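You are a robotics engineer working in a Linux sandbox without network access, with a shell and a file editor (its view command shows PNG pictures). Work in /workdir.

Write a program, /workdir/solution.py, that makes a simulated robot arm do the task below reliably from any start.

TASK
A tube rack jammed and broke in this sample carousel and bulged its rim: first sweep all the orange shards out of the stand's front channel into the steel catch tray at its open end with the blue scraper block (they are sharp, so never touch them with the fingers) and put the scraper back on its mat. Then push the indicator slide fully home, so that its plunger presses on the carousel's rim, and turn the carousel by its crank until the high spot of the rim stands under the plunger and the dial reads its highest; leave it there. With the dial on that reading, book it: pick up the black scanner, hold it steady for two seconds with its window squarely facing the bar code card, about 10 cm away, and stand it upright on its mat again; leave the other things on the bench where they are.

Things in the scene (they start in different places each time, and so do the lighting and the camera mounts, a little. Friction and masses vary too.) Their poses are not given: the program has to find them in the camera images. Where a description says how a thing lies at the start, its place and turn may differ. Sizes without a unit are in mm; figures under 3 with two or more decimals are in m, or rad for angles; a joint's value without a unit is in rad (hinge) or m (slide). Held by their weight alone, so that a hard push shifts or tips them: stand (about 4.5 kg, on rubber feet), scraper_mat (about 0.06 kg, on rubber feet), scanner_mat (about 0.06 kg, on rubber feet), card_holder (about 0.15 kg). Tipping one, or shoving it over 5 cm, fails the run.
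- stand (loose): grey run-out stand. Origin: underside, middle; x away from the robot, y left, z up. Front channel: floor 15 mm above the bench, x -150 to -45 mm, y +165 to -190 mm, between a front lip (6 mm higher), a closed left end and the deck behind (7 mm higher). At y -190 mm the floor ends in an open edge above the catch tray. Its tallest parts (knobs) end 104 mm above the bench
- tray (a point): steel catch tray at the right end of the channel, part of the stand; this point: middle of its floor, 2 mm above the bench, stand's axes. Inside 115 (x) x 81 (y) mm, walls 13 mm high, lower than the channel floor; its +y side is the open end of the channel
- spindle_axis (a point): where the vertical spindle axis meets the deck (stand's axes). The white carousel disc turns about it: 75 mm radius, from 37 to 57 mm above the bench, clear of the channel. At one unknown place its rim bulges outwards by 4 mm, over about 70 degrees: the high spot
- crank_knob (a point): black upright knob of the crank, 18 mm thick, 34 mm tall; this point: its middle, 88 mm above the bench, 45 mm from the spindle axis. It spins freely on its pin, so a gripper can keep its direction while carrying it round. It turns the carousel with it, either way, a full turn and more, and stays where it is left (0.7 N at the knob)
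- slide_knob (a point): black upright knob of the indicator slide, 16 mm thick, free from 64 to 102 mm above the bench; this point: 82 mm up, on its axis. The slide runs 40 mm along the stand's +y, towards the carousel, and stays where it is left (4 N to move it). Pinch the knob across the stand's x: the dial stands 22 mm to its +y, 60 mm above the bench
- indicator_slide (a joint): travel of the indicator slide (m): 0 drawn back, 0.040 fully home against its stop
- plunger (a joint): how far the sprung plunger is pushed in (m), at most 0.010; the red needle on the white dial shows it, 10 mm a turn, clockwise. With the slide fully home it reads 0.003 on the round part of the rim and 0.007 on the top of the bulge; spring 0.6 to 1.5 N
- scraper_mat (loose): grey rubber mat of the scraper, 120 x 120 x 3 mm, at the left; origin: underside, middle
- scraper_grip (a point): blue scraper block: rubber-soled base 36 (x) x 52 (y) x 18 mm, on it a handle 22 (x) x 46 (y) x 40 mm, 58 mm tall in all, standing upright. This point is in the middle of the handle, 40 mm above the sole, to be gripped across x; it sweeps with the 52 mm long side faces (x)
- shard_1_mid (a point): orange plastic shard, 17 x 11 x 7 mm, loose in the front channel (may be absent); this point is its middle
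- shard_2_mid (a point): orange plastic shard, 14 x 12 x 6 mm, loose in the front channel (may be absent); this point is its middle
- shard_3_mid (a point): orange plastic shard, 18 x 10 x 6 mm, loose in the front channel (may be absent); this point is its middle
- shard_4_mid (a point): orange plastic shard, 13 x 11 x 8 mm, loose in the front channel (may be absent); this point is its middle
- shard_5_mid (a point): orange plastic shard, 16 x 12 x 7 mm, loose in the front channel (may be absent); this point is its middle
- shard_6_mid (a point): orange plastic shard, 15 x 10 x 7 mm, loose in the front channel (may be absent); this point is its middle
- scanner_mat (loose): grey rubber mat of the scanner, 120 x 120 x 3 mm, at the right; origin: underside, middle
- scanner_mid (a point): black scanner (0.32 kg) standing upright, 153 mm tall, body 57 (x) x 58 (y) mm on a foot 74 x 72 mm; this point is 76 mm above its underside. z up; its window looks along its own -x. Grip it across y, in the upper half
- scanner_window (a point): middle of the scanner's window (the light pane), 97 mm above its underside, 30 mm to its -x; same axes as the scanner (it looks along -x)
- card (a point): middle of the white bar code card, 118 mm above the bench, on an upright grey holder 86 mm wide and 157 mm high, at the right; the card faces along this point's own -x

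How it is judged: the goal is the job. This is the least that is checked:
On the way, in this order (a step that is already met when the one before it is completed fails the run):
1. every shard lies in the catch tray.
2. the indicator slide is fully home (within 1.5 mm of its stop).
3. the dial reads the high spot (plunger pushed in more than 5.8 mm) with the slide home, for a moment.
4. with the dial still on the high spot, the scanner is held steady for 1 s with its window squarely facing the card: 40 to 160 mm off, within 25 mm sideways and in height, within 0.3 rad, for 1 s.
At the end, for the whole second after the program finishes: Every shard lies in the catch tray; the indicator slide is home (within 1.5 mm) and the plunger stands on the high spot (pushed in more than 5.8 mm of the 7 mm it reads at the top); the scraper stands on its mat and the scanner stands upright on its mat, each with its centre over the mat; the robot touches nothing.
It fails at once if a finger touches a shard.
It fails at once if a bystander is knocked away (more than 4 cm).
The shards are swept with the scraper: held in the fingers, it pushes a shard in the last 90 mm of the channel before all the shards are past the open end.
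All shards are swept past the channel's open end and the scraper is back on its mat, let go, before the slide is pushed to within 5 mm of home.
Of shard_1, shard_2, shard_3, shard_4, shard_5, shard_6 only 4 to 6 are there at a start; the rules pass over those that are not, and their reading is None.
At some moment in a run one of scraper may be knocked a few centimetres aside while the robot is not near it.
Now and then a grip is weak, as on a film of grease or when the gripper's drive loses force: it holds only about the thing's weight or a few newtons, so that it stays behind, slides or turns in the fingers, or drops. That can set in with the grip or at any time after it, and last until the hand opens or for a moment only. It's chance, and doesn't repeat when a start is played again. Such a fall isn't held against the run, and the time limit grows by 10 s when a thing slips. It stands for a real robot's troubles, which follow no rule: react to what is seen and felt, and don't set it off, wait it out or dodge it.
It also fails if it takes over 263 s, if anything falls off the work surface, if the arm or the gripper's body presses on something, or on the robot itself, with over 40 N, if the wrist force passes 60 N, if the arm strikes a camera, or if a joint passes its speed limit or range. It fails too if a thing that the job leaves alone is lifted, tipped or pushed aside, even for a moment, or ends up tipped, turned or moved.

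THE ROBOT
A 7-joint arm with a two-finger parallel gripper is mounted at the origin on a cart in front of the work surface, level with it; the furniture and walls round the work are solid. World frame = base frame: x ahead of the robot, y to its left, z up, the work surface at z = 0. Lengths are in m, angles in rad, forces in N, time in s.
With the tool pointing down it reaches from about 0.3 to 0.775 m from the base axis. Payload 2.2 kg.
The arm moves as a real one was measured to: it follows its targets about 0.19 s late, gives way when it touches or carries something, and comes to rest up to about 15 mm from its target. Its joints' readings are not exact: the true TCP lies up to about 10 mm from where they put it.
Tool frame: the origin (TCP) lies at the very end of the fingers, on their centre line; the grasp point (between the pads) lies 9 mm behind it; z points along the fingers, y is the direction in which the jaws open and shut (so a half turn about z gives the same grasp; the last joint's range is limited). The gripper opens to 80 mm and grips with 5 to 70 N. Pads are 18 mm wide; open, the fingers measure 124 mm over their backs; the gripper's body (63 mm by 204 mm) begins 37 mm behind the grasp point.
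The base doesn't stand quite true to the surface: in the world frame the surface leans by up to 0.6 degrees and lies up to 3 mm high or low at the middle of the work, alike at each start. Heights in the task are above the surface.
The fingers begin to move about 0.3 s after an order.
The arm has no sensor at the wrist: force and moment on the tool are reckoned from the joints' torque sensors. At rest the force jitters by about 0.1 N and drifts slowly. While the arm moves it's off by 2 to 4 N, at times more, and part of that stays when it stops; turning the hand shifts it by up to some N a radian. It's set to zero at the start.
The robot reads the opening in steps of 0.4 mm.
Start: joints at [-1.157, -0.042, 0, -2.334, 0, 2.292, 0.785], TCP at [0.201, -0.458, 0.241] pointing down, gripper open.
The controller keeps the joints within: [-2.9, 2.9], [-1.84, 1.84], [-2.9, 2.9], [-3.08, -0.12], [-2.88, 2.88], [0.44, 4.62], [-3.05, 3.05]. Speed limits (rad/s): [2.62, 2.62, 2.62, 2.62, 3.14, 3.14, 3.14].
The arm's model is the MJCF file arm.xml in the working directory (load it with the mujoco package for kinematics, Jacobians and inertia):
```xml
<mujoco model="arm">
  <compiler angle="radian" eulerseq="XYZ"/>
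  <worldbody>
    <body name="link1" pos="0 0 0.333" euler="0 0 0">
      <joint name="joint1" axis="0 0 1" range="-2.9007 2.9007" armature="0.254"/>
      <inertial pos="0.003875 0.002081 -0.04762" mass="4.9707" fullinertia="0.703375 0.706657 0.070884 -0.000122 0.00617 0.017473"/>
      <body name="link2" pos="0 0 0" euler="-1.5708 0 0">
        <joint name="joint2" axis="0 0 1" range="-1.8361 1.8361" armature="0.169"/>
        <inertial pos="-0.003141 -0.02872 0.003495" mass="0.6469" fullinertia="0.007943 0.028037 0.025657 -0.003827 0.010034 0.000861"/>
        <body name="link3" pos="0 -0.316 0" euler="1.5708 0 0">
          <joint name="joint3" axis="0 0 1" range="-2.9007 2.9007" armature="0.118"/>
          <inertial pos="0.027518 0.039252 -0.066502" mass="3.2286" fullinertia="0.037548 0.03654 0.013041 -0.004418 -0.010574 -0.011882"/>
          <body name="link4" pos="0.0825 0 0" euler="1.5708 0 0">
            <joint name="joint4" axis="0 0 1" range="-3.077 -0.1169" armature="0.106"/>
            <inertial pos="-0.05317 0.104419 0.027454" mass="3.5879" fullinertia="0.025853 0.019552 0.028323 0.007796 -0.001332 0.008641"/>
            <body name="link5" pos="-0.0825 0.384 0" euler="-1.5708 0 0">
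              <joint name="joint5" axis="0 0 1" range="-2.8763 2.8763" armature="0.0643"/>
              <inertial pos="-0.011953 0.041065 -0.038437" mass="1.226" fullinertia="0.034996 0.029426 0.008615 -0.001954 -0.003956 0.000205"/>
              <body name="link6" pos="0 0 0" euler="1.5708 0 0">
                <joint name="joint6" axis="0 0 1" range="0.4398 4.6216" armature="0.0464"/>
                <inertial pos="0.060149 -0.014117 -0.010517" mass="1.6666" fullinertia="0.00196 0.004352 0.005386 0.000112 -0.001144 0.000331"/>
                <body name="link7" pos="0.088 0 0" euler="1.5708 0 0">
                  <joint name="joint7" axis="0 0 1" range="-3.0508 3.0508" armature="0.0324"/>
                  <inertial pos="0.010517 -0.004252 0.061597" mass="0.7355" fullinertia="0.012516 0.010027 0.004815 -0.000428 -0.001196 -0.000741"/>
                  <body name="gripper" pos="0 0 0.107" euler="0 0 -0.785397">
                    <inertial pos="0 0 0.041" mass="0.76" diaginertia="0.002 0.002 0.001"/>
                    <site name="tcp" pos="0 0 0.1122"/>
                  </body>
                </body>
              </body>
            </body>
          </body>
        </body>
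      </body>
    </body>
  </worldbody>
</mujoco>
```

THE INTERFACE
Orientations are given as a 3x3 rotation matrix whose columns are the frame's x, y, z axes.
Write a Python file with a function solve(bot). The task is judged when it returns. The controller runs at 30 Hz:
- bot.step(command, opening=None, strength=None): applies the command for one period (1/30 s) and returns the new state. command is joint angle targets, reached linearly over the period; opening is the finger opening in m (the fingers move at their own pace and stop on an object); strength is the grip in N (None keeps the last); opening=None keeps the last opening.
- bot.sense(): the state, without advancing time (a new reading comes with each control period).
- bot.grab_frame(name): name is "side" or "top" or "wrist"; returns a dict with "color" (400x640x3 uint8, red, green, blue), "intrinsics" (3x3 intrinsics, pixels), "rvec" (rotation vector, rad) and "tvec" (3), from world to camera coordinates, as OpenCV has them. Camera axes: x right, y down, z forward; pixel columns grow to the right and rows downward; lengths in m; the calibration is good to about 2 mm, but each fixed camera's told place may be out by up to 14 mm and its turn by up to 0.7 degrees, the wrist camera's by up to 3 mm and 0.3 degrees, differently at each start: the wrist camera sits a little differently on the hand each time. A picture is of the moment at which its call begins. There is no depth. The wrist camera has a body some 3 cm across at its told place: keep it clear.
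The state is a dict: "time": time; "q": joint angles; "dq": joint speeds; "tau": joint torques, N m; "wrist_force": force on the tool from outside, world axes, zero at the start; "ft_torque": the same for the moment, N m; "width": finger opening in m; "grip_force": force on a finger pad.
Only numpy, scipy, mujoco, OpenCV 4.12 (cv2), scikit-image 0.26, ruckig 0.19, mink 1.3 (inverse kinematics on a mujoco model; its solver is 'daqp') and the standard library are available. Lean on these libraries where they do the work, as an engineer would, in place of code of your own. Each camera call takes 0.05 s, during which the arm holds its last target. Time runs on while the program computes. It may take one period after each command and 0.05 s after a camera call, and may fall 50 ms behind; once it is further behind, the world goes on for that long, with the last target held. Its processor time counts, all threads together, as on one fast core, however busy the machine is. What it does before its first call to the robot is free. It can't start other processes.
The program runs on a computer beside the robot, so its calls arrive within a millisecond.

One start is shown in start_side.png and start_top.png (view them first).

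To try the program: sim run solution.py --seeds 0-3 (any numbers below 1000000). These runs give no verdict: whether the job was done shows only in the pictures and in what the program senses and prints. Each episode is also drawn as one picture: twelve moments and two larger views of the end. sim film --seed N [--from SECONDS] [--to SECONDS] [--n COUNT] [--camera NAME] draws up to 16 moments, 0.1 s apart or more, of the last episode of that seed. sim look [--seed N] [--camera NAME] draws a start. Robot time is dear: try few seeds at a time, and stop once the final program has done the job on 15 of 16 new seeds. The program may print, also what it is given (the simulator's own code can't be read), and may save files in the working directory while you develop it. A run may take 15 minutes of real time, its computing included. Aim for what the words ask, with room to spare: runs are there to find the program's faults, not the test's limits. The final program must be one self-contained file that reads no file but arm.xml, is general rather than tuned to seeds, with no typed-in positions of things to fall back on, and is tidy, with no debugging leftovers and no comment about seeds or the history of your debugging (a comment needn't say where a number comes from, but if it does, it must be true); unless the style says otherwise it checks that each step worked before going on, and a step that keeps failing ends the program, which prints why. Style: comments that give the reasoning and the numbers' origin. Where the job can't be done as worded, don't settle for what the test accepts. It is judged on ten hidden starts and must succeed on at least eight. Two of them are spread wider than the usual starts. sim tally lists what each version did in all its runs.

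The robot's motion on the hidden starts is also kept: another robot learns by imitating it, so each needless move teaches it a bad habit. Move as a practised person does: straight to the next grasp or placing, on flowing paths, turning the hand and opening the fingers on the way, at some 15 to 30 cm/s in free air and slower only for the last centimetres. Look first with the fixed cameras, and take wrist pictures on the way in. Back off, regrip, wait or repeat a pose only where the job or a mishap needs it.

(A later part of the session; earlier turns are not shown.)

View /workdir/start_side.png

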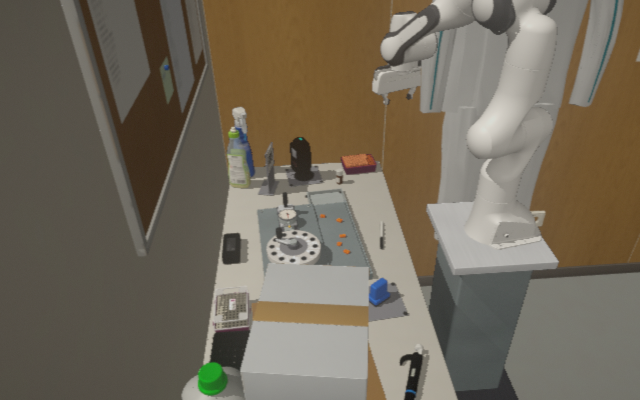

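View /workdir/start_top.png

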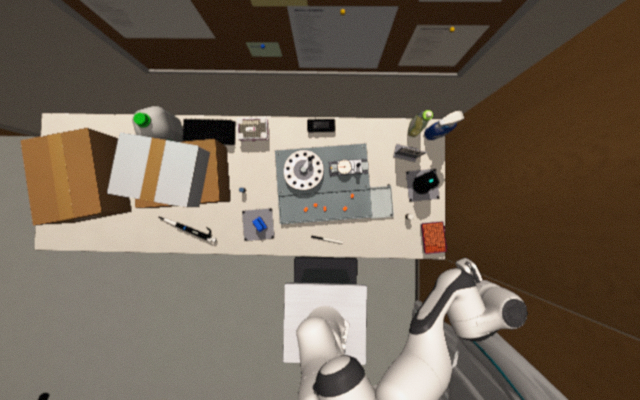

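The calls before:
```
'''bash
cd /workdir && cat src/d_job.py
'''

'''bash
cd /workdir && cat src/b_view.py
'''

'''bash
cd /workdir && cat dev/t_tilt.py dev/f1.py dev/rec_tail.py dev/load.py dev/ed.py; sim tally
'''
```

```text
# ---------------------------------------------------------------- plans

# Heights of the TCP. The fingertips stay 27 mm above the scraper's sole, over three times the
# height of a shard; on the scanner they go as deep as the gripper's body allows, less 6 mm.
SCRAPER_GRIP_Z, SCANNER_GRIP_Z, SLIDE_GRIP_Z, CRANK_GRIP_Z = 0.027, 0.113, 0.076, 0.081
# The sole is carried at twice a shard's height. If the block slides down to the floor from there,
# 15 mm of its handle stay between the pads and keep it upright.
SCRAPER_CARRY_Z = FLOOR_Z + 0.016 + SCRAPER_GRIP_Z
OVER_KNOBS, OVER_SCANNER = 0.140, 0.200
CLEAR_OF_KNOBS, CLEAR_OF_SCANNER = KNOB_TOP + 0.010, MAT_Z + SCANNER_HEIGHT + 0.012
OPENING, FULL_OPENING = 0.052, 0.080
HALF_BLADE, HALF_THICK = SCRAPER_BASE[1] / 2, SCRAPER_BASE[0] / 2
TRIES = 4


def lane_limits(gap):
    """Range of the scraper's x that keeps this gap to the channel's walls."""
    return CHANNEL_X[0] + HALF_BLADE + gap, CHANNEL_X[1] - HALF_BLADE - gap


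def plan_lane(shards):
    """The x of the next straight sweep, and the y at which to set the scraper down for it.

    If the shards don't fit one lane, the deck's side goes first: from the front lane, the wrist
    camera then sees the whole width of the channel.
    """
    middles = np.array([shard[:, 0].mean() for shard in shards])
    # A shard is carried along safely with its middle 8 mm inside the blade's end.
    safe = HALF_BLADE - 0.008
    if np.ptp(middles) < 2 * safe:
        x = np.clip((middles.min() + middles.max()) / 2, *lane_limits(0.002))
    else:
        # Of the lanes that take the rearmost, the one whose front end cuts cleanest between shards.
        lanes = np.clip(middles.max() - safe + np.arange(0, 0.030, 0.001), *lane_limits(0.002))
        x = max(lanes, key=lambda x: min(np.abs(middles - (x - HALF_BLADE)).min(), 0.008))
    rearmost = max(shard[:, 1].max() for shard in shards
                   if np.abs(shard[:, 0] - x).min() < HALF_BLADE + 0.008)
    return x, min(rearmost + HALF_THICK + 0.012, CHANNEL_Y[1] - HALF_THICK - 0.004)


def holder_points(card):
    """Points along the foot of the holder's panel."""
    across = np.linspace(-HOLDER_HALF_WIDTH, HOLDER_HALF_WIDTH, 12)
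    return place(np.c_[np.zeros(12), across, np.zeros(12)], card)[:, :2]


def slide_grip_yaw(knob, card):
    """Jaws across x with the camera over the dial, turned if the hand would brush the card holder."""
    def room(yaw):
        panel = (holder_points(card) - knob) @ rot_z(yaw)[:2, :2]
        return min(gap_to_box(panel, BODY_OUTLINE).min(), 0.025)
    return max(np.pi / 2 + np.array([0, 0.15, -0.15, 0.3, -0.3, 0.45, -0.45, 0.6]), key=room)


def plan_reading(card):
    """Pose (x, y, yaw) of the scanner before the card.

    That is 10 cm straight in front of it, unless the slide is in the way there: then the nearest
    pose to that which leaves the scanner's foot 12 mm of room.
    """
    def pose(distance, aside):
        window = place(np.array([-distance, aside, 0]), card)[:2]
        yaw = card[2] - np.arctan2(aside, distance) / 2     # half way between square and aimed at it
        return np.r_[window - WINDOW_AHEAD * heading(yaw), yaw]

    def cost(choice):
        room = gap_to_box(pose(*choice)[:2], STAND_PARTS[-1]) - FOOT_RADIUS
        return 20 * max(0.012 - room, 0) + abs(choice[0] - 0.100) + 3 * abs(choice[1])

    return pose(*min(product(np.arange(0.055, 0.146, 0.005), np.arange(-0.015, 0.016, 0.003)), key=cost))


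def plan_scanner_way(start, end, card):
    """The bow that takes the scanner round holder and slide, and the height for its underside."""
    shares = np.linspace(0, 1, 25)[:, None]

    def way(bow):
        return start[:2] + shares * (end[:2] - start[:2]) + 4 * shares * (1 - shares) * bow

    def room(bow):
        holder = np.linalg.norm(way(bow)[:, None] - holder_points(card), axis=-1).min() - 0.010
        slide = gap_to_box(way(bow), STAND_PARTS[-1]).min()
        return round(min(holder, slide, FOOT_RADIUS + 0.012), 3)

    bow = max((size * heading(card[2]) for size in (0, -0.02, 0.02, -0.04, -0.06, -0.09)), key=room)
    crossed = [part[4] for part in STAND_PARTS[:-1] if gap_to_box(way(bow), part).min() < FOOT_RADIUS + 0.010]
    return bow, max([CARD_Z - WINDOW_Z] + [top + 0.008 for top in crossed])


# ---------------------------------------------------------------- the job

class Slipped(Exception):
    """The thing in the fingers has shifted or gone."""


class Job:
    LOOK_EVERY = 0.3                    # s; each picture holds the arm's target for 0.05 s

    def __init__(self, bot):
        self.bot = bot
        told = View.as_told(bot.grab_frame("top"))
        self.stand, phase = find_stand(told)
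        top = told.seen_from(self.stand)
        self.calibration = Calibration(self.stand, phase)
        self.arm = Arm(bot, self.calibration)

        # The scraper is searched for left of the stand, the scanner and the card right of it (task).
        self.scraper = find_scraper(top, np.array([-0.10, 0.35, 0]), 0.27)
        self.scanner = find_scanner(top, np.array([0, -0.40, 0]), 0.30, MAT_Z)
        self.crank = find_crank(top)
        for name in ("scraper", "scanner", "crank"):
            if getattr(self, name) is None:
                raise Failure(f"the top camera does not show the {name}")
        self.mat, mat_score = match_outline(top, MAT_OUTLINE, (*self.scraper[:2], 0), (0.07, 0.07, np.pi / 4))
        self.card, card_score = match_outline(top, HOLDER_OUTLINE, (0.12, -0.29, 0), (0.16, 0.18, 0.8))
        if mat_score < 0.25 or card_score < 0.45:
            raise Failure("the top camera does not show both the scraper's mat and the card holder")
        self.scanner_home = self.scanner
        self.slide = 0.0                # its travel; the wrist camera tells it on the way in
        self.shards, self.swept = [], False
        self.note_shards(top)
        self.rim = [np.empty((0, 2))]   # traces of the carousel's edge
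        self.last_look = 0.0
        # What the fingers hold, and how it sat in them when they closed.
        self.held_width, self.blade_offset, self.blade, self.pane = None, 0.0, None, None

    # ---- moving and looking

    def top_view(self):
        """Taken relative to where this camera saw the stand, which cancels its mounting error."""
        return View.as_told(self.bot.grab_frame("top")).seen_from(self.stand)

    def wrist_view(self):
        self.last_look = self.arm.clock
        sensed = self.bot.sense()
        return self.calibration.observe(self.bot.grab_frame("wrist"), sensed)

    def play(self, until=None, look=None):
        """Run the strokes up to a time, by default their end.

        `look` is given wrist pictures on the way. If it returns true, so does this, at once.
        """
        arm = self.arm
        while arm.clock < (arm.end if until is None else until):
            arm.tick()
            if self.held_width is not None and arm.state["width"] < self.held_width - 0.0025:
                raise Slipped
            # Being 30 mm off the plan takes about 25 N, well short of the force limits.
            if arm.held_back > 0.030:
                raise Failure("the hand has run into something")
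            if look and arm.clock >= self.last_look + self.LOOK_EVERY and look(self.wrist_view()):
                return True
        return False

    def sink(self, z, enter_z, arrival, earliest=0.0):
        """Plan the way down to z, so as not to pass `enter_z` before `arrival`; returns when it does."""
        drop = self.arm.goal[2] - z
        if drop <= 0:
            return arrival
        stroke = Stroke([0, 0, -drop, 0], 0.15)
        lead = stroke.time_to(np.clip((self.arm.goal[2] - enter_z) / drop, 0, 1))
        return self.arm.add(stroke, max(arrival - lead, earliest)).start + lead

    def hop(self, goal, travel_z, leave_z, enter_z, bow=(0, 0), speed=FREE_SPEED):
        """Plan one flowing move up, across and down; returns the time at which it is over the goal.

        The hand sets off sideways once above `leave_z`, and is over the goal before it sinks below
        `enter_z`. `bow` bends the way sideways by that much at its middle.
        """
        arm = self.arm
        start, depart, risen = arm.goal, arm.clock, arm.clock
        if travel_z > start[2]:
            rise = arm.move(z=travel_z, speed=0.2)
            depart += rise.time_to((leave_z - start[2]) / rise.shift[2]) if leave_z > start[2] else 0
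            risen = rise.end - 0.2
        shift = (goal - start) * [1, 1, 0, 1]
        across = arm.add(Stroke.bowed(shift, bow, speed), depart)
        arrival = across.start + across.time_to(1 - 0.002 / max(np.linalg.norm(shift[:2]), 0.004))
        return self.sink(goal[2], enter_z, arrival, risen)

    def home_in(self, arrival, enter_z, locate):
        """Finish a hop to a grasp, steering by what `locate` makes of the wrist pictures.

        Returns whether the thing was seen and nothing is in the way, just in time to order the
        fingers shut so that they start to move as the hand arrives.
        """
        arm = self.arm

        def look(view):
            nonlocal arrival
            grasp = locate(view)
            if grasp is None:
                return False
            ready = arm.steer(np.r_[grasp[:2], arm.goal[2], grasp[3]], arrival)
            if ready > arrival + 0.05 or abs(grasp[2] - arm.goal[2]) > 0.002:
                arm.brake(0.2, only_height=True)        # hold the height until the hand is lined up
                arrival = self.sink(grasp[2], enter_z, max(ready, arrival))
            return True

        if not (self.play(arrival - 0.15, look) or look(self.wrist_view())):
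            arm.brake(0.2, only_height=True)            # not seen yet: go no lower, keep looking
            if not self.play(arm.end + self.LOOK_EVERY, look):
                return False
        while self.play(arrival, look):
            pass
        self.play(arm.end - FINGER_DELAY - 0.1)
        return arm.held_back < 0.006

    def close(self, strength, width):
        """Close the fingers; true if they come to rest on something of about this width."""
        arm = self.arm
        arm.grip(0.0, strength)
        start, widths, give_up = arm.state["width"], deque(maxlen=4), arm.clock + 2.0
        while arm.clock < give_up:
            arm.tick()
            widths.append(arm.state["width"])
            at_rest = widths[-1] < start - 0.002 and np.ptp(widths) < 0.0005
            gripping = arm.state["grip_force"] > 0.8 * strength and abs(widths[-1] - width) < 0.002
            if at_rest or gripping:
                break
        if abs(widths[-1] - width) > 0.006:
            return False
        self.held_width = widths[-1]
        return True

    def let_go(self, opening):
        """Finish the motion and open the fingers; returns as soon as they are clear of the thing."""
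        arm = self.arm
        self.held_width = None
        self.play(arm.end - FINGER_DELAY + 0.08)
        clear, give_up = min(arm.state["width"] + 0.008, opening - 0.002), arm.clock + 1.5
        arm.grip(opening)
        arm.push = np.zeros(3)
        while arm.state["width"] < clear and arm.clock < give_up:
            arm.tick()
        arm.yielding = np.zeros(3)

    def rise_to(self, z):
        self.arm.move(z=max(self.arm.goal[2], z), speed=0.2)
        self.play()

    # ---- the shards

    def note_shards(self, view, last_y=CHANNEL_Y[0]):
        """Add what this picture shows to the list of shards; a whole wrist sighting is the best."""
        if self.swept:
            return
        # The top camera is too coarse to tell the floor's last 12 mm from the tray.
        for patch, points in find_shards(view, last_y + (0 if view.from_wrist else 0.012)):
            others = [s for s in self.shards if np.linalg.norm(s.mean(axis=0) - points.mean(axis=0)) > 0.011]
            if len(others) == len(self.shards) or view.from_wrist and in_clear_sight(patch).all():
                self.shards = others + [points]

    def off_mat_middle(self, xy):
        """How far a place is from the middle of the scraper's mat, along the mat's nearer axis."""
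        return np.abs((np.asarray(xy[:2]) - self.mat[:2]) @ rot_z(self.mat[2])[:2, :2]).max()

    def scraper_ground(self, xy):
        return FLOOR_Z if in_channel(xy) else MAT_Z if self.off_mat_middle(xy) < 0.075 else 0.0

    def pick_scraper(self, travel_z):
        arm, far = self.arm, True

        def grasp():
            x, y, yaw = self.scraper
            return np.array([x, y, self.scraper_ground(self.scraper) + SCRAPER_GRIP_Z, yaw])

        def locate(view):
            nonlocal far
            if not self.calibration.marks_used:
                return None
            self.note_shards(view)
            self.rim.append(trace_rim(view))
            found = find_scraper(view, self.scraper, 0.15)
            if found is None and far and np.linalg.norm(arm.pose[:2] - self.scraper[:2]) < 0.27:
                # It may have been knocked aside meanwhile: check while the arm does not yet hide it.
                far, found = False, find_scraper(self.top_view(), self.scraper, 0.15)
                if found is not None and np.linalg.norm(found[:2] - self.scraper[:2]) < 0.010:
                    found = None
            if found is None:
                return None
            self.scraper = found
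            return grasp()

        for _ in range(TRIES):
            arm.grip(OPENING)
            bow = np.zeros(2)
            if not self.calibration.marks_used:
                # Swing round the base, over the channel, where the wrist camera sees the stand's marks.
                bow[0] = CHANNEL_X[1] - (arm.goal[0] + self.scraper[0]) / 2
            enter_z = self.scraper_ground(self.scraper) + SCRAPER_HANDLE[2] + 0.015
            arrival = self.hop(grasp(), travel_z, CLEAR_OF_KNOBS, enter_z, bow)
            if self.swept and np.max(self.scraper[:2] - self.mat[:2]) > 0.025:
                # Knocked towards the tall things at the back left: lean away from them. At 30
                # degrees, body and camera stand no farther forward than the block itself.
                arm.tilt_to(np.radians(30), arrival - 1.1)
            if self.home_in(arrival, enter_z, locate) and self.close(40, SCRAPER_HANDLE[0]):
                # The pads centre the block between them, but leave it where it is along its length.
                view, pose = self.wrist_view(), arm.pose
                self.blade = blade_end(view)
                if self.blade is not None:
                    end = view.on_plane(self.blade, pose[2] - SCRAPER_GRIP_Z + SOLE)
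                    self.blade_offset = (end - pose[:2]) @ heading(pose[3]) - HALF_BLADE
                    return
            self.look_for_scraper()
        raise Failure("could not pick up the scraper")

    def look_for_scraper(self):
        """Let go, rise straight up and find the scraper anew."""
        self.let_go(OPENING)
        self.rise_to(OVER_KNOBS)
< truncated lines 312-355 >
        clear_z = carry_z - 0.006
        arrival = self.hop(goal, carry_z, clear_z, clear_z, speed=0.24)
        while self.play(arrival, look):
            lane, goal = plan()
            if np.linalg.norm(goal - arm.goal) < 0.008 + 0.04 * (arrival - arm.clock):
                arm.steer(goal, arrival)
            else:
                arm.brake()
                arrival = self.hop(goal, carry_z, clear_z, clear_z, speed=0.24)
        return lane

    def sweep_lane(self, x):
        """From the landing, push along the lane until the blade is 14 mm past the open edge."""
        arm = self.arm
        self.play(arm.end - 0.15)
        # Let the floor set the height, under a light 2 N, so that no shard gets under the sole.
        arm.yielding, arm.push = np.array([0, 0, 1]), np.array([0, 0, -2.0])
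        arm.move(x=x - self.blade_offset)
        arm.move(y=CHANNEL_Y[0] + HALF_THICK - 0.014, speed=0.13)
        self.shards = [s for s in self.shards if np.abs(s[:, 0] - x).min() > HALF_BLADE + 0.008]

        def look(view):
            self.check_scraper(view)
            self.note_shards(view, arm.pose[1] + HALF_THICK)    # those that it has left behind

        self.play(arm.end - 0.15, look)
        self.note_shards(self.top_view())

    def recover_scraper(self):
        """After a slip: stand the block on the nearest level ground, if it is still held, and regrip."""
        arm = self.arm
        still_held, self.held_width = arm.state["width"] > SCRAPER_HANDLE[0] - 0.004, None
        arm.brake()
        arm.yielding, arm.push = np.zeros(3), np.zeros(3)
        x, y, height, yaw = arm.goal
        if still_held and gap_to_box(np.array([x, y]), STAND_PARTS[0]) < HALF_BLADE + 0.008:
            x, yaw = np.clip(x, *lane_limits(0.005)), 0.0
            y = np.clip(y, CHANNEL_Y[0] + HALF_THICK + 0.005, CHANNEL_Y[1] - HALF_THICK - 0.005)
        if still_held:
            self.hop(np.r_[self.scraper_pose(x, y)[:3], yaw], height, height, height)
        self.scraper = np.array([x, y, yaw])
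        self.look_for_scraper()
        self.pick_scraper(OVER_KNOBS)
        self.note_shards(self.top_view())

    def use_scraper(self, travel_z):
        """Fetch the scraper, sweep until no shard is left in the channel, and stand it on its mat."""
        self.pick_scraper(travel_z)
        for _ in range(12):             # two lanes as a rule; the rest is for strays and slips
            try:
                lane = self.carry_scraper()
                if lane is not None:
                    self.sweep_lane(lane)
                    continue
                # From here the arm no longer hides the channel from the top camera.
                self.note_shards(self.top_view())
                if not self.shards:
                    self.let_go(OPENING)
                    self.arm.tilt_to(0, self.arm.clock + 0.2)
                    self.swept = True
                    return
            except Slipped:
                print("the scraper slipped")
                self.recover_scraper()
        raise Failure("the sweeping does not come to an end: shards stay behind or the scraper slips")

    def scraper_is_on_mat(self):
        """It may be knocked aside at any time. The mat's edge is 60 mm from its middle."""
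        found = find_scraper(self.top_view(), self.mat, 0.2)
        self.scraper = np.r_[self.mat[:2], 0] if found is None else found
        if found is not None and self.off_mat_middle(found) < 0.050:
            return True
        print("the scraper is off its mat")
        return False

    # ---- the slide and the crank

    def note_carousel(self, view):
        """Trace the rim, and refine the crank's angle if its knob is in the picture."""
        self.rim.append(trace_rim(view))
        around = at_height(SPINDLE + CRANK_RADIUS * heading(self.crank + np.array([[-0.4], [0.4]])), 0.0)
        if not in_clear_sight(view.project(around + [[0, 0, 0.075], [0, 0, KNOB_TOP]]), 10).all():
            return False
        found = find_crank(view)
        if found is None or abs(wrap(found - self.crank)) > 0.3:
            return False
        self.crank = found
        return True

    def push_slide(self):
        arm = self.arm
        yaw = slide_grip_yaw(SLIDE_KNOB, self.card)

        def grasp():
            return np.r_[SLIDE_KNOB + [0, self.slide], SLIDE_GRIP_Z, yaw]

        def locate(view):
            self.note_carousel(view)
            dial = read_dial(view)
            if dial is None:
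                return None
            self.slide = dial[0]
            return grasp()

        for _ in range(TRIES):
            on_mat = self.off_mat_middle(arm.goal) < 0.060
            leave_z = MAT_Z + SCRAPER_HANDLE[2] + 0.010 if on_mat else CLEAR_OF_KNOBS
            arrival = self.hop(grasp(), OVER_KNOBS, leave_z, CLEAR_OF_KNOBS)
            reached = self.home_in(arrival, CLEAR_OF_KNOBS, locate)
            if not self.scraper_is_on_mat():            # it must be, before the slide is pushed
                arm.brake()
                self.use_scraper(OVER_KNOBS)
                continue
            home = reached and self.close(40, 0.016) and self.shove_slide()
            self.let_go(OPENING)
            if home:
                return
        raise Failure("could not push the slide home")

    def shove_slide(self):
        """With its knob in the fingers, push the slide to its stop; true if the dial confirms it."""
        arm = self.arm
        # The slide takes 4 N (task); aiming 7 mm past the stop leans on it with as much again.
        arm.yielding, arm.push = np.array([1, 1, 0]), np.array([0, 4.5, 0])
        arm.move(y=SLIDE_KNOB[1] + SLIDE_TRAVEL + 0.007, speed=0.07)
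        try:
            self.play()
        except Slipped:
            print("the slide's knob slipped")
            self.held_width = None
            arm.brake(0.1)
        dial = read_dial(self.wrist_view())
        # Take the load off, or the hand would spring on as the fingers open.
        arm.push = np.zeros(3)
        arm.move(*arm.pose[:2])
        # The needle magnifies the slide's last 3 mm. At the stop it shows 0.25 mm less than the
        # task's figure (measured), so this is within half a millimetre of home.
        if dial is None or dial[0] < SLIDE_TRAVEL - 0.004 or dial[1] < DIAL_ROUND - 0.0007:
            return False
        print(f"slide home: the dial reads {dial[1] * 1000:.2f} mm")
        return True

    def look_down_on(self, xy, z):
        """A wrist picture from straight above; only for when those taken in passing fall short."""
        self.arm.brake()
        self.hop(np.r_[xy, z, np.pi / 2], z, CLEAR_OF_KNOBS, z)
        self.play()
        return self.wrist_view()

    def survey_carousel(self):
        view = self.look_down_on(SPINDLE, 0.220)
        self.rim, self.crank = [trace_rim(view)], find_crank(view)
        if not self.calibration.marks_used or self.crank is None or find_bulge(self.rim) is None:
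            raise Failure("the wrist camera does not show the carousel's holes, crank and high spot")

    def turn_crank(self):
        """Turn the high spot, found on the rim's outline, the short way to the plunger."""
        arm, yaw = self.arm, self.arm.goal[3]

        def grasp():
            return np.r_[SPINDLE + CRANK_RADIUS * heading(self.crank), CRANK_GRIP_Z, yaw]

        def locate(view):
            return grasp() if self.note_carousel(view) else None

        # A higher arc than the knobs need, as it lets the wrist camera see more of the rim.
        arrival = self.hop(grasp(), OVER_KNOBS + 0.02, CLEAR_OF_KNOBS, CLEAR_OF_KNOBS)
        reached = self.home_in(arrival, CLEAR_OF_KNOBS, locate)
        bulge = find_bulge(self.rim)
        turned = reached and bulge is not None and self.close(30, 0.018)
        if turned:
            self.calibration.holes_moved = True
            start, turn = self.crank, wrap(-np.pi / 2 - bulge)      # the plunger is on the -y side
            turn += np.radians(2.5) * np.tanh(turn / 0.1)           # the disc trails the hand (measured)

            def arc(share):
                return np.r_[CRANK_RADIUS * (heading(start + share * turn) - heading(start)), 0, 0]

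            arm.add(Stroke(arc(1), 0.09, arc, CRANK_RADIUS * abs(turn)))
            try:
                self.play(arm.end - 0.2)
            except Slipped:
                print("the crank's knob slipped")
                arm.brake()
                turned = False
        self.let_go(OPENING)
        return turned

    def set_high_spot(self):
        """Turn the crank, then read the dial in passing. Returns the hop to the scanner, under way."""
        dial = None

        def look(view):
            nonlocal dial
            dial = read_dial(view)
            return dial is not None

        for _ in range(TRIES):
            if self.turn_crank():
                arrival = self.hop_to_scanner(CLEAR_OF_KNOBS)
                if not self.play(arrival - 0.6, look):
                    arrival = None
                    look(self.look_down_on(HUB[:2] + [0, 0.020], OVER_SCANNER))
                # With the needle's 0.25 mm shortfall, this is within 0.25 mm of the very top.
                if dial is not None and dial[1] > DIAL_HIGH - 0.0005:
                    print(f"high spot: the dial reads {dial[1] * 1000:.2f} mm")
                    return arrival
            print("not yet on the high spot")
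            self.survey_carousel()
        raise Failure("could not bring the dial to its highest reading")

    # ---- the scanner

    def scanner_ground(self, xy):
        """The highest thing under the scanner's foot; its mat, when it is near its first place."""
        under = [part[4] for part in STAND_PARTS[:-1] if gap_to_box(xy[:2], part) < FOOT_RADIUS - 0.005]
        return max(under + [MAT_Z if np.linalg.norm(xy[:2] - self.scanner_home[:2]) < 0.07 else 0.0])

    def scanner_grasp(self, pose):
        return np.r_[pose[:2], self.scanner_ground(pose) + SCANNER_GRIP_Z, pose[2]]

    def over_scanner(self, z):
        """A height given for the scanner on its mat, for the scanner where it stands now."""
        return z + self.scanner_ground(self.scanner) - MAT_Z

    def hop_to_scanner(self, leave_z):
        return self.hop(self.scanner_grasp(self.scanner), self.over_scanner(OVER_SCANNER), leave_z,
                        self.over_scanner(CLEAR_OF_SCANNER))

    def spot_scanner(self, view):
        """Update the scanner's pose; returns the grasp for it, or None if its lamp is not seen."""
        found = find_scanner(view, self.scanner, 0.08, self.scanner_ground(self.scanner))
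        if found is None:
            return None
        self.scanner = found
        return self.scanner_grasp(found)

    def pick_scanner(self, arrival):
        self.arm.grip(FULL_OPENING)
        for _ in range(TRIES):
            arrival = arrival or self.hop_to_scanner(self.over_scanner(CLEAR_OF_SCANNER))
            if (self.home_in(arrival, self.over_scanner(CLEAR_OF_SCANNER), self.spot_scanner)
                    and self.close(60, SCANNER_WIDTH)):
                self.pane = pane_row(self.wrist_view())
                if self.pane is not None:
                    return
            self.release_scanner()
            arrival = None
        raise Failure("could not pick up the scanner with its window to the front")

    def check_scanner(self, view):
        """The pane moves 1.4 rows for each millimetre that the scanner sinks in the fingers."""
        row = pane_row(view)
        if row is None or abs(row - self.pane) > 6:
            raise Slipped

    def carry_scanner(self, goal, set_down):
        """Plan a low way, on which a dropped scanner would not fall far, to a pose (x, y, yaw)."""
        arm = self.arm
        bow, underside = plan_scanner_way(arm.goal, goal, self.card)
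        carry_z = underside + SCANNER_GRIP_Z
        end = self.scanner_grasp(goal) - [0, 0, 0.001, 0] if set_down else np.r_[goal[:2], carry_z, goal[2]]
        arm.push = np.array([0, 0, SCANNER_WEIGHT])
        self.hop(end, carry_z, carry_z - 0.008, carry_z - 0.006 * set_down, bow, speed=0.18)

    def release_scanner(self):
        """Let go, rise clear of the scanner and see where it stands."""
        self.let_go(FULL_OPENING)
        self.rise_to(self.over_scanner(OVER_SCANNER - 0.015))
        if self.spot_scanner(self.wrist_view()) is not None:
            return
        self.rise_to(OVER_SCANNER + 0.08)
        if self.spot_scanner(self.wrist_view()) is None:
            raise Failure("the scanner is not seen standing upright")

    def save_scanner(self):
        """After a slip: stand it down, right there if the ground is level, or else on its mat."""
        arm = self.arm
        self.held_width = None
        arm.brake(0.2)
        self.scanner = arm.goal[[0, 1, 3]]
        if arm.state["width"] < SCANNER_WIDTH / 2:      # it has dropped out already
            return
        if self.scanner_ground(self.scanner) > MAT_Z:
            arm.move(z=arm.goal[2] + 0.010)             # it hangs lower now
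            self.scanner = self.scanner_home
            self.carry_scanner(self.scanner, True)
        else:
            arm.move(z=self.scanner_grasp(self.scanner)[2], speed=0.15)

    def book_reading(self, arrival):
        arm, booked = self.arm, False
        for attempt in range(TRIES + 1):
            self.pick_scanner(None if attempt else arrival)
            if attempt == 0:
                self.scanner_home = self.scanner
            try:
                # Picked off the stand's edge it may sit askew: then it goes by way of its mat.
                if not booked and self.scanner_ground(self.scanner) <= MAT_Z:
                    self.carry_scanner(plan_reading(self.card), False)
                    self.play(arm.end + 2.1, self.check_scanner)    # 2 s, and the arm's lag
                    booked = True
                    print("reading booked")
                self.carry_scanner(self.scanner_home, True)
                self.play(arm.end - 0.4, self.check_scanner)
                self.scanner = self.scanner_home
            except Slipped:
                print("the scanner slipped")
                self.save_scanner()
            self.release_scanner()
            if booked and np.linalg.norm(self.scanner[:2] - self.scanner_home[:2]) < 0.015:
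                return
        raise Failure("the scanner keeps slipping")

    def run(self):
        self.use_scraper(self.arm.goal[2])
        print("channel swept")
        self.push_slide()
        self.book_reading(self.set_high_spot())
        if not self.scraper_is_on_mat():
            self.use_scraper(OVER_SCANNER)
            self.rise_to(OVER_KNOBS)
            if find_scraper(self.wrist_view(), self.mat, 0.045) is None:
                raise Failure("the scraper does not stand on its mat")


def solve(bot):
    try:
        Job(bot).run()
        print("job done")
    except Failure as failure:
        print(f"stopped: {failure}")
```

```text
# ---------------------------------------------------------------- pictures

class View:
    """A picture and its camera; `axes` (as columns) and `origin` are in the working frame."""

    def __init__(self, color, intrinsics, axes, origin):
        self.color, self.intrinsics, self.axes, self.origin = color, intrinsics, axes, origin
        self.grey = cv2.cvtColor(color, cv2.COLOR_RGB2GRAY)
        self.from_wrist = origin[2] < 1.0       # the top camera hangs 1.4 m up

    @classmethod
    def as_told(cls, frame):
        axes = cv2.Rodrigues(frame["rvec"])[0].T
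        return cls(frame["color"], frame["intrinsics"], axes, -axes @ frame["tvec"])

    def seen_from(self, pose):
        """The same view, in the frame of a thing that stands at pose (x, y, yaw)."""
        back = rot_z(-pose[2])
        return View(self.color, self.intrinsics, back @ self.axes,
                    back @ (self.origin - [pose[0], pose[1], 0]))

    def project(self, points):
        pixels = (points - self.origin) @ (self.axes @ self.intrinsics.T)
        return pixels[..., :2] / pixels[..., 2:]

    def on_plane(self, pixels, z):
        """The xy at which the pixels' rays meet the height z."""
        rays = at_height(np.asarray(pixels, float), 1.0) @ (self.axes @ np.linalg.inv(self.intrinsics)).T
        return self.origin[:2] + rays[..., :2] * ((z - self.origin[2]) / rays[..., 2])[..., None]

    def sample(self, image, points):
        """Values of `image` at a 2-D array of points; zero outside the picture."""
        return cv2.remap(image, self.project(points).astype(np.float32), None, cv2.INTER_LINEAR)

    @cached_property
    def spots(self):
        return dark_spots(self)

    def log_grey(self, blur):
        """Differences of logs are contrasts, the same in light and in shadow."""
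        return np.log(cv2.GaussianBlur(self.grey.astype(np.float32), (0, 0), blur) + 10)

    def tinted(self, colour):
        """Mask of one vivid colour. Ratios of the channels hold in shadow too."""
        r, g, b = cv2.split(self.color.astype(np.float32))
        if colour == "blue":
            mask = (b > 1.5 * r + 10) & (b > 1.4 * g)
        elif colour == "orange":
            mask = (r > 1.9 * b + 15) & (r > 1.03 * g) & (g > 1.25 * b) & (r > 45)
        elif colour == "red":
            mask = (r > 1.7 * g + 10) & (r > 1.7 * b + 10) & (g < 1.5 * b + 8) & (r > 45)
        else:                           # the cyan lamp on top of the scanner
            mask = (g > 1.3 * r + 30) & (b > 1.3 * r + 20) & (g > 0.9 * b) & (g > 110)
        return mask.astype(np.uint8)


# The fingers fill the wrist picture below this row (measured).
FINGER_ROW = 318


def in_clear_sight(pixels, margin=2):
    u, v = pixels[..., 0], pixels[..., 1]
    return (u > margin) & (u < 639 - margin) & (v > margin) & (v < FINGER_ROW - margin)


def blobs(mask, least_area):
    """The pixels (column, row) of each patch in the mask, largest first."""
    count, labels, stats, _ = cv2.connectedComponentsWithStats(mask)
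    found = []
    for label in 1 + np.argsort(-stats[1:, cv2.CC_STAT_AREA]):
        left, top, width, height, area = stats[label]
        if area >= least_area:
            found.append(np.argwhere(labels[top:top + height, left:left + width].T == label) + [left, top])
    return found


def dark_spots(view):
    """Centres and diameters, in pixels, of round black marks: holes, screw heads, the dial's hub."""
    spots = []
    red, green, blue = cv2.split(view.color)
    value = cv2.max(red, cv2.max(green, blue))              # in this, the red needle is not dark
    for size in (17, 71):               # small marks need a small neighbourhood, holes a large one
        ground = cv2.morphologyEx(value, cv2.MORPH_CLOSE, np.ones((size, size), np.uint8))
        mask = ((value < 0.45 * ground) & (ground > 50)).astype(np.uint8)
        for outline in cv2.findContours(mask, cv2.RETR_LIST, cv2.CHAIN_APPROX_NONE)[0]:
            if not 8 <= len(outline) <= 250:
                continue
            centre, axes, _ = cv2.fitEllipse(outline)
            fill = cv2.contourArea(outline) / max(np.pi / 4 * axes[0] * axes[1], 1)
            is_round = min(axes) > 0.65 * max(axes) and abs(fill - 1) < 0.07
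            if is_round and all(np.hypot(*np.subtract(centre, s[:2])) > 4 for s in spots):
                spots.append((*centre, max(axes) + 1))
    spots = np.reshape(spots, (-1, 3))
    return spots[in_clear_sight(spots, spots[:, 2] / 2)]


# ---------------------------------------------------------------- the plan from the top camera

def edges(corners, sides=range(4), spacing=0.015):
    """Pairs of neighbouring points along the sides of a four-cornered face."""
    pairs = []
    for side in sides:
        start, run = corners[side], corners[(side + 1) % 4] - corners[side]
        length = np.linalg.norm(run)
        count = int(np.ceil(length / spacing))
        for share in (np.arange(count) + 0.5) / count:
            pairs.append([start + share * run, start + (share + 0.001 / length) * run])
    return np.array(pairs)


# Outlines of faces that are darker than what lies round them (measured). The holder's frame is
# under the card: its foot, less the side that the panel hides, and the panel itself.
STAND_OUTLINE = edges(rectangle(-0.155, 0.135, -0.190, 0.170, 0.020))
MAT_OUTLINE = edges(rectangle(-0.06, 0.06, -0.06, 0.06, MAT_Z))
HOLDER_OUTLINE = np.concatenate([
    edges(rectangle(-0.012, 0.042, -0.045, 0.045, 0.004), (1, 2, 3), 0.010),
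    edges(np.array([[0.002, y * HOLDER_HALF_WIDTH, z] for y, z in
                    ((-1, 0.004), (-1, HOLDER_HEIGHT), (1, HOLDER_HEIGHT), (1, 0.004))]))])


def match_outline(view, outline, centre, reach):
    """The pose (x, y, yaw), within `reach` of `centre`, at which the outline lies best on edges.

    Also returns the score, from 0 (no edge) to 1 (a clear edge all round).
    """
    level = view.log_grey(0.8)
    slope = np.dstack([cv2.Sobel(level, -1, 1, 0), cv2.Sobel(level, -1, 0, 1)]) / 8
    step = np.array([0.006, 0.006, 0.008 / np.abs(outline[..., :2]).max()])
    best, reach = np.array(centre, float), np.array(reach, float)
    for _ in range(4):                  # each grid three times finer than the last
        xs, ys, yaws = (c + s * np.arange(-round(r / s), round(r / s) + 1)
                        for c, r, s in zip(best, reach, step))
        shifts = at_height(np.stack(np.meshgrid(xs, ys), -1).reshape(-1, 1, 2), 0)
        scores = []
        for yaw in yaws:
            along = np.diff(view.project(place(outline, (*best[:2], yaw))), axis=1)[:, 0]
            along /= np.linalg.norm(along, axis=1, keepdims=True)
            seen = view.sample(slope, shifts + place(outline[:, 0], (0, 0, yaw)))
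            outward = seen[..., 1] * along[:, 0] - seen[..., 0] * along[:, 1]
            scores.append(np.mean(outward / (np.abs(outward) + 0.05), axis=1))
        k, i = np.unravel_index(np.argmax(scores), np.shape(scores))
        best, reach, step = np.r_[shifts[i, 0, :2], yaws[k]], step, step / 3
    return best, np.max(scores)


def find_hole_ring(view):
    """Centre and phase of the carousel's ring of 12 black holes, anywhere in the arm's reach."""
    cell = 0.002
    grid = np.stack(np.meshgrid(np.arange(0.25, 0.90, cell), np.arange(-0.45, 0.45, cell)), -1)
    plan = view.sample(view.log_grey(0.6), at_height(grid, DISC_Z))
    # Only marks under 26 mm across count, and none more than another, so big black things don't.
    dots = cv2.morphologyEx(plan, cv2.MORPH_BLACKHAT, np.ones((13, 13), np.uint8)).clip(0, 0.6)
    offsets = np.stack(np.meshgrid(*[np.arange(-40, 41) * cell] * 2), -1)
    # The 12th harmonic round the ring: its size finds the centre, its angle the phase.
    ring = np.abs(np.linalg.norm(offsets, axis=-1) - HOLE_RING) < 0.005
    wave = ring * np.exp(12j * np.arctan2(offsets[..., 1], offsets[..., 0])) / ring.sum()
    response = cv2.filter2D(dots, -1, wave.real) + 1j * cv2.filter2D(dots, -1, wave.imag)
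    peak = np.unravel_index(np.argmax(np.abs(response)), response.shape)
    if abs(response[peak]) < 0.08:
        raise Failure("the top camera does not show the carousel")
    return grid[peak], np.angle(response[peak]) / 12


def find_stand(view):
    """The stand's pose (x, y, yaw) in the view's frame, and the phase of the holes on the stand."""
    spindle, phase = find_hole_ring(view)
    outline = STAND_OUTLINE - [*SPINDLE, 0]
    pose, score = match_outline(view, outline, (*spindle, 0), (0.006, 0.006, 0.8))
    if score < 0.2:
        raise Failure("the top camera does not show the stand's outline")
    # Shadows widen the outline, so it gives only the turn; the place is the ring's.
    return np.r_[spindle - rot_z(pose[2])[:2, :2] @ SPINDLE, pose[2]], phase - pose[2]


def find_crank(view):
    """The crank's angle: where on its circle a black upright cylinder is seen; None if nowhere."""
    angles = np.radians(np.arange(360))
    body = at_height(np.tile(0.007 * heading(np.arange(8) * np.pi / 4), (3, 1)),
                     np.repeat([0.080, 0.090, 0.100], 8))
    points = at_height(SPINDLE + CRANK_RADIUS * heading(angles), 0)[:, None] + body
    light = 255 - view.sample(255 - view.grey, points).mean(axis=1)     # unseen counts as white
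    darkest, usual = np.argmin(light), np.percentile(light, 75)
    if light[darkest] > 0.7 * usual:
        return None
    # The darkest stretch has a flat bottom; take its middle.
    near = wrap(angles - angles[darkest])
    bottom = (np.abs(near) < 0.25) & (light < light[darkest] + 0.1 * (usual - light[darkest]))
    return angles[darkest] + near[bottom].mean()


# ---------------------------------------------------------------- loose things

def rounded_box(size, bottom, radius):
    """Points that span an upright box whose upright and upper edges are rounded."""
    bulges = np.array([[1, 0, 0], [0, 1, 0], [0, 0, 1], [0.71, 0.71, 0], [0.71, 0, 0.71], [0, 0.71, 0.71]])
    upper = size * [0.5, 0.5, 1] - radius + radius * bulges
    corner = np.vstack([upper, at_height(upper[bulges[:, 2] == 0, :2], bottom)])
    return np.vstack([corner * [sx, sy, 1] for sx in (-1, 1) for sy in (-1, 1)])


# The blue parts of the scraper; the rubber sole under them is black (radii and sole measured).
SOLE = 0.003
SCRAPER_PARTS = (rounded_box(SCRAPER_BASE, SOLE, 0.003), rounded_box(SCRAPER_HANDLE, SCRAPER_BASE[2], 0.006))


def in_channel(xy):
    return gap_to_box(np.asarray(xy[:2]), np.r_[CHANNEL_X, CHANNEL_Y]) == 0


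def outside_of(corners, pixels):
    """How far each pixel lies outside the convex hull of the corners (negative: inside)."""
    hull = corners[cv2.convexHull(corners.astype(np.float32), returnPoints=False)[:, 0]]
    run = np.roll(hull, -1, axis=0) - hull
    normals = run[:, ::-1] * [1, -1] / np.linalg.norm(run, axis=1, keepdims=True)
    return (pixels @ normals.T - np.sum(hull * normals, axis=1)).max(axis=1)


def find_scraper(view, near, reach):
    """Pose (x, y, yaw) of the upright scraper, fitted to the blue outline; None if there is none.

    The yaw is that of the hand that grips it, so its long side lies along the heading.
    """
    pixel = np.linalg.norm(view.origin - [*near[:2], 0.03]) / view.intrinsics[0, 0]
    blue = cv2.morphologyEx(view.tinted("blue"), cv2.MORPH_CLOSE, np.ones((3, 3), np.uint8))
    for patch in blobs(blue, 0.0008 / pixel ** 2):          # under half the base's area
        centre = view.on_plane(patch.mean(axis=0), 0.035)
        if np.linalg.norm(centre - near[:2]) < reach:
            break
    else:
        return None
    mask = np.zeros_like(view.grey)
    mask[patch[:, 1], patch[:, 0]] = 1
    outline = cv2.findContours(mask, cv2.RETR_EXTERNAL, cv2.CHAIN_APPROX_NONE)[0][0][:, 0]
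    if view.from_wrist:
        u, v = outline.T
        visible = in_clear_sight(outline) | (u > 270) & (u < 440) & (v < 397)   # or between the fingers
        if visible.mean() < 0.5:
            return None
        outline = outline[visible]
    outline = outline[::max(1, len(outline) // 60)]
    lift = [0, 0, FLOOR_Z if in_channel(centre) else MAT_Z]

    def misfit(pose):
        parts = [view.project(place(part, pose + [0, 0, np.pi / 2]) + lift) for part in SCRAPER_PARTS]
        return np.minimum(*(outside_of(part, outline) for part in parts)) + 0.5   # pixel centres

    def fit(yaw):
        return least_squares(misfit, np.r_[centre, yaw], loss="soft_l1", x_scale=[0.01, 0.01, 0.3],
                             xtol=1e-3, ftol=1e-3, max_nfev=12)

    best = fit(near[2])
    # The patch's own long axis is the second guess, in case the block has been turned.
    if not view.from_wrist or np.mean(np.abs(best.fun)) * pixel > 0.0008:
        best = min(best, fit(long_axis(view.on_plane(patch, 0.035))), key=lambda f: f.cost)
    if np.mean(np.abs(best.fun)) * pixel > (0.0018 if view.from_wrist else 0.005):
        return None
    return np.r_[best.x[:2], wrap(best.x[2], np.pi)]


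def blade_end(view):
    """The pixel at which the held scraper's base ends on the wrist camera's side; None if it's gone."""
    for patch in blobs(view.tinted("blue"), 5000):
        return patch[patch[:, 1] <= np.percentile(patch[:, 1], 1)].mean(axis=0)
    return None


def find_shards(view, last_y):
    """For each orange thing in the channel left of `last_y`: its pixels, and their places (x, y)."""
    found = []
    pixel = (view.origin[2] - FLOOR_Z) / view.intrinsics[0, 0]
    for patch in blobs(view.tinted("orange"), max(2, 0.003 ** 2 / pixel ** 2)):
        # Judged at floor height, what lies in the tray always appears beyond the open edge.
        x, y = view.on_plane(patch.mean(axis=0), FLOOR_Z)
        if CHANNEL_X[0] - 0.008 < x < CHANNEL_X[1] + 0.005 and last_y < y < CHANNEL_Y[1]:
            found.append((patch, view.on_plane(patch, FLOOR_Z + 0.004)))
    return found


def long_axis(points):
    """Heading, within a quarter turn of the x axis, along which the points spread most."""
    x, y = np.linalg.eigh(np.cov(points.T))[1][:, 1]
    return wrap(np.arctan2(y, x), np.pi)


def read_dial(view):
    """The slide's travel and the plunger's, from a wrist picture; None if the dial is not in it."""
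    red = np.vstack(blobs(view.tinted("red"), 8) or [np.empty((0, 2))])
    points = view.on_plane(red, HUB[2])
    on_rail = (np.abs(points - HUB[:2] - [0, SLIDE_TRAVEL / 2]) < [0.028, 0.050]).all(axis=1)
    if on_rail.sum() < 15 or not in_clear_sight(red[on_rail]).all():
        return None
    needle = points[on_rail]
    hubs = view.on_plane(view.spots[:, :2], HUB[2])
    hubs = hubs[(np.abs(hubs[:, 0] - HUB[0]) < 0.005)
                & (np.linalg.norm(hubs - np.median(needle, axis=0), axis=1) < 0.018)]
    if len(hubs) == 0:
        return None
    hub = hubs[np.argmin(np.abs(hubs[:, 0] - HUB[0]))]
    needle = needle[np.linalg.norm(needle - hub, axis=1) < 0.026] - hub
    along = heading(long_axis(needle))
    along *= np.sign(along @ needle.mean(axis=0))           # the pointer is longer than the tail
    # The needle starts at +y and turns clockwise. Just short of that is zero, not a whole turn.
    turns = (np.arctan2(along[0], along[1]) / (2 * np.pi) + 0.05) % 1 - 0.05
    return hub[1] - HUB[1], turns * DIAL_TURN


def trace_rim(view):
    """Rows of (angle, radius) of the disc's upper edge, wherever a wrist picture shows it well."""
    angles, radii = np.radians(np.arange(0, 360, 2)), np.arange(0.0715, 0.081, 0.00025)
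    outward = heading(angles)
    points = at_height(SPINDLE + outward[:, None] * radii[:, None], DISC_Z)
    level = view.sample(view.log_grey(0.8), points)
    fall = level[:, :-6] - level[:, 6:]                     # white disc to darker deck, over 1.5 mm
    edge = np.argmax(fall, axis=1)
    # Where the camera looks at the disc's 20 mm high side, the lower edge may be taken for the upper.
    side = 0.020 * (outward @ (view.origin[:2] - SPINDLE) - DISC_RADIUS) / (view.origin[2] - 0.037)
    good = (in_clear_sight(view.project(points), 4).all(axis=1) & (side < 0.0015)
            & (fall.max(axis=1) > 0.06) & (edge > 0) & (edge < fall.shape[1] - 1))
    return np.c_[angles, radii[edge + 3]][good]


def find_bulge(traces):
    """Angle of the high spot in the traces of the rim; None unless they fix it to within 6 degrees."""
    rim = np.vstack(traces)
    angles = np.unique(rim[:, 0])
    # The median over the views drops shadows' edges. The plain rim traces 0.7 mm small (measured).
    rise = np.array([np.median(rim[rim[:, 0] == a, 1]) for a in angles]) - (DISC_RADIUS - 0.0007)
    candidates = np.radians(np.arange(360))
    share = wrap(angles - candidates[:, None]) / BULGE_HALF_ARC
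    misfit = np.abs(rise - BULGE * (1 - share ** 2).clip(0))    # a parabola fits the measured bulge
    cost = np.sum((misfit.clip(0, 0.0012) / 0.0004) ** 2, axis=1)       # traced to about 0.4 mm
    best = np.argmin(cost)
    rivals = wrap(candidates[cost < cost[best] + 12] - candidates[best])
    on_bulge = np.sum((misfit[best] < 0.0008) & (rise > 0.0012))
    return candidates[best] if on_bulge >= 4 and np.abs(rivals).max() < np.radians(6) else None


def find_scanner(view, near, reach, ground):
    """Pose (x, y, yaw) of the scanner, from the oblong lamp across its top; None if not seen.

    The yaw is the heading of its window, taken to be the side away from the robot. The top camera
    is too coarse to give it.
    """
    for patch in blobs(view.tinted("cyan"), 60 if view.from_wrist else 2):
        points = view.on_plane(patch, ground + SCANNER_HEIGHT)
        if np.linalg.norm(points.mean(axis=0) - near[:2]) > reach:
            continue
        if view.from_wrist and not in_clear_sight(patch).all():
            return None
        yaw = wrap(long_axis(points) + np.pi / 2, np.pi) if view.from_wrist else near[2]
        return np.r_[place(-LAMP, (*points.mean(axis=0), yaw))[:2], yaw]
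    return None


def pane_row(view):
    """The row of the wrist picture in which the held scanner's pane ends; None if it isn't there.

    The pane is the last light thing above the fingers in the middle of the picture (measured).
    """
    first = 165
    level = view.log_grey(1.5)[first:FINGER_ROW - 10, 325:385].mean(axis=1)
    fall = level[:-6] - level[6:]
    return first + 3 + np.argmax(fall) if fall.max() > 0.25 else None
```

```text
from load import *
from armsim import Sim
for goal in ([-.12,.33],[-.2,.37],[-.28,.34],[-.07,.27]):
    bot=Sim([.712,1.05,.77,.8,.9,.72,.324],[2,1,.2,.7,.5,.5,.2],2.6,.066);cal=Calibration(np.array([.56,.02,.05]),0);cal.state[16:18]=[.006,-.004];cal.state[:7]=[0,.005,.005,0,.013,-.003,0]
    j=Job.__new__(Job);j.arm=arm=Arm(bot,cal);j.held_width=None;L=[];tk=arm.tick
    def tick(): tk();L.append(np.r_[arm.held_back*1000,abs(arm.state['dq']),arm.state['q']])
    arm.tick=tick
    arm.move(.045,-.15,.14,1.57);j.play();print(np.max(L,0)[:8].round(2),np.max(np.abs(L),0)[8:].round(2));L.clear()
    a=j.hop(np.r_[goal,.03,0],.14,.11,.075);arm.tilt_to(.52,a-1.1);j.play(arm.end+.1);print(goal,np.max(L,0)[:8].round(2),L[-1][8:].round(2),(arm.pose-arm.goal).round(4));L.clear()
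    arm.tilt_to(0,arm.clock+.2);j.hop(np.r_[.045,-.15,.076,1.57],.14,.07,.11);j.play();print('   ',np.max(L,0)[:8].round(2))
R,V=load('799514');I=[]
for v in V:
    if 20.9<v.t<21.9: print(v.t,blade_end(v));im=v.color.copy();im[v.tinted('blue')>0,0]=200;I.append(im)
save('a',grid(I,3))


# dev only: force a knock-like displacement, and let things slip at chosen moments
import inspect
fired={}
def fault(j,o,f):
    a=j.arm;st=[x.function for x in inspect.stack(0)];t=a.state['time'];p=a.pose
    if j.swept and 'mat' in fired and fired['mat'] is not None: j.mat=fired['mat'];fired['mat']=None
    if 'mat' not in fired and 'sweep_lane' in st and p[1]<-.1: fired['mat']=j.mat;j.mat=j.mat+[.058,.02,0]
    for name,cond,T,op in (('carry','carry_scraper' in st and p[1]<.23 and p[2]>.052,.5,.0232),('back','carry_scraper' in st and 'carry' in fired and -.1<p[1]<0 and p[2]>.052,.2,.0232),
        ('slide','shove_slide' in st and p[1]>-.14,.3,.02),('crank','turn_crank' in st and j.held_width and abs(wrap(np.arctan2(*(p[:2]-SPINDLE)[::-1])-j.crank))>.2,.5,.025),
        ('scan','book_reading' in st and j.held_width and p[2]>.13,.15,.056)):
        if cond and name not in fired: fired[name]=t;print('  FAULT',name,round(t,2))
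        if name in fired and t<fired[name]+T and j.held_width: return op,f
    return o,f


_solve = solve
def solve(bot):
    import pickle, hashlib, traceback, time
    np.set_printoptions(precision=4, suppress=True, linewidth=200)
    log, pics, jobs = [], [], []
    init = Job.__init__
    def spy(self, b): jobs.append(self); init(self, b)
    Job.__init__ = spy
    class Rec:
        def sense(s): return bot.sense()
        def step(s, q, o=None, f=None):
            if 'fault' in globals(): o, f = fault(jobs[0], o, f)
            st = bot.step(q, o, f); a = jobs[0].arm
            log.append(dict(st, cmd=q, opening=o, ref=a.history[-1][1], plan=a.planned(a.clock), cal=a.calibration.state, trim=a.trim)); return st
        def grab_frame(s, n):
            st = bot.sense(); f = bot.grab_frame(n); pics.append((n, st, f)); return f
    try: _solve(Rec())
    except Exception: print(traceback.format_exc())
    print('t', bot.sense()['time'])
    last = {n: bot.grab_frame(n) for n in ('top', 'side')}
    j = jobs[0]; h = hashlib.md5(pics[0][2]['color'].tobytes()).hexdigest()[:6]
    print('rec', h, 'cal', j.calibration.state, j.calibration.marks_used)
    for n, st, f in pics: f['color'] = cv2.imencode('.jpg', f['color'], [cv2.IMWRITE_JPEG_QUALITY, 98, cv2.IMWRITE_JPEG_SAMPLING_FACTOR, cv2.IMWRITE_JPEG_SAMPLING_FACTOR_444])[1]
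    pickle.dump(dict(log=log, pics=pics, last=last, job={k: v for k, v in j.__dict__.items() if isinstance(v, (np.ndarray, list, float))}), open(f'/workdir/data/run_{h}.pkl', 'wb'))
from util import *
exec(open('solution.py').read())
def load(h):
    R=read_run(h);T=np.array([l['time'] for l in R['log']]);V=[]
    for n,s,f in R['pics']:
        if n!='wrist': continue
        c=Calibration(np.zeros(3),0);c.state=np.r_[R['log'][min(np.searchsorted(T,s['time']+.01),len(T)-1)]['cal'],0][:21];v=View.as_told(f);v.axes,v.origin=c.camera(View.as_told(f),s,c.state);v.t=s['time'];v.hand=c.hand(s['q']);v.width=s['width'];V.append(v)
    return R,V
def sub(p,*pairs):
    p='/workdir/src/'+p;s=open(p).read()
    for a,b in pairs:
        assert a in s,a
        s=s.replace(a,b)
    open(p,'w').write(s)
def between(p,a,b,new):
    p='/workdir/src/'+p;s=open(p).read();i=s.index(a);j=s.index(b,i) if b else len(s)
    open(p,'w').write(s[:i]+new+s[j:])
version 1, dev/probe0.py: 12 runs, on seeds 0-11; peak wrist force 0 N, highest fall 0 mm, largest shift of a thing to be left alone 0 mm
version 2, dev/probe1.py: 1 runs, on seeds 0; peak wrist force 1 N, highest fall 0 mm, largest shift of a thing to be left alone 0 mm
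version 3, dev/rec.py: 1 runs, on seeds 0; peak wrist force 11 N, highest fall 3 mm, largest shift of a thing to be left alone 0 mm
version 4, dev/rec.py: 1 runs, on seeds 1; peak wrist force 9 N, highest fall 3 mm, largest shift of a thing to be left alone 0 mm
version 5, dev/rec.py: 2 runs, on seeds 1-2; peak wrist force 17 N, highest fall 4 mm, largest shift of a thing to be left alone 0 mm
version 6, dev/rec.py: 4 runs, on seeds 2-5; peak wrist force 10 N, highest fall 5 mm, largest shift of a thing to be left alone 0 mm
version 7, dev/rec.py: 6 runs, on seeds 5-10; peak wrist force 10 N, highest fall 5 mm, largest shift of a thing to be left alone 0 mm
version 8, dev/recf.py: 2 runs, on seeds 8-9; peak wrist force 14 N, highest fall 9 mm, largest shift of a thing to be left alone 0 mm
version 9, dev/recf.py: 2 runs, on seeds 8-9; peak wrist force 27 N, highest fall 6 mm, largest shift of a thing to be left alone 0 mm
The program as it stands hasn't run.
```

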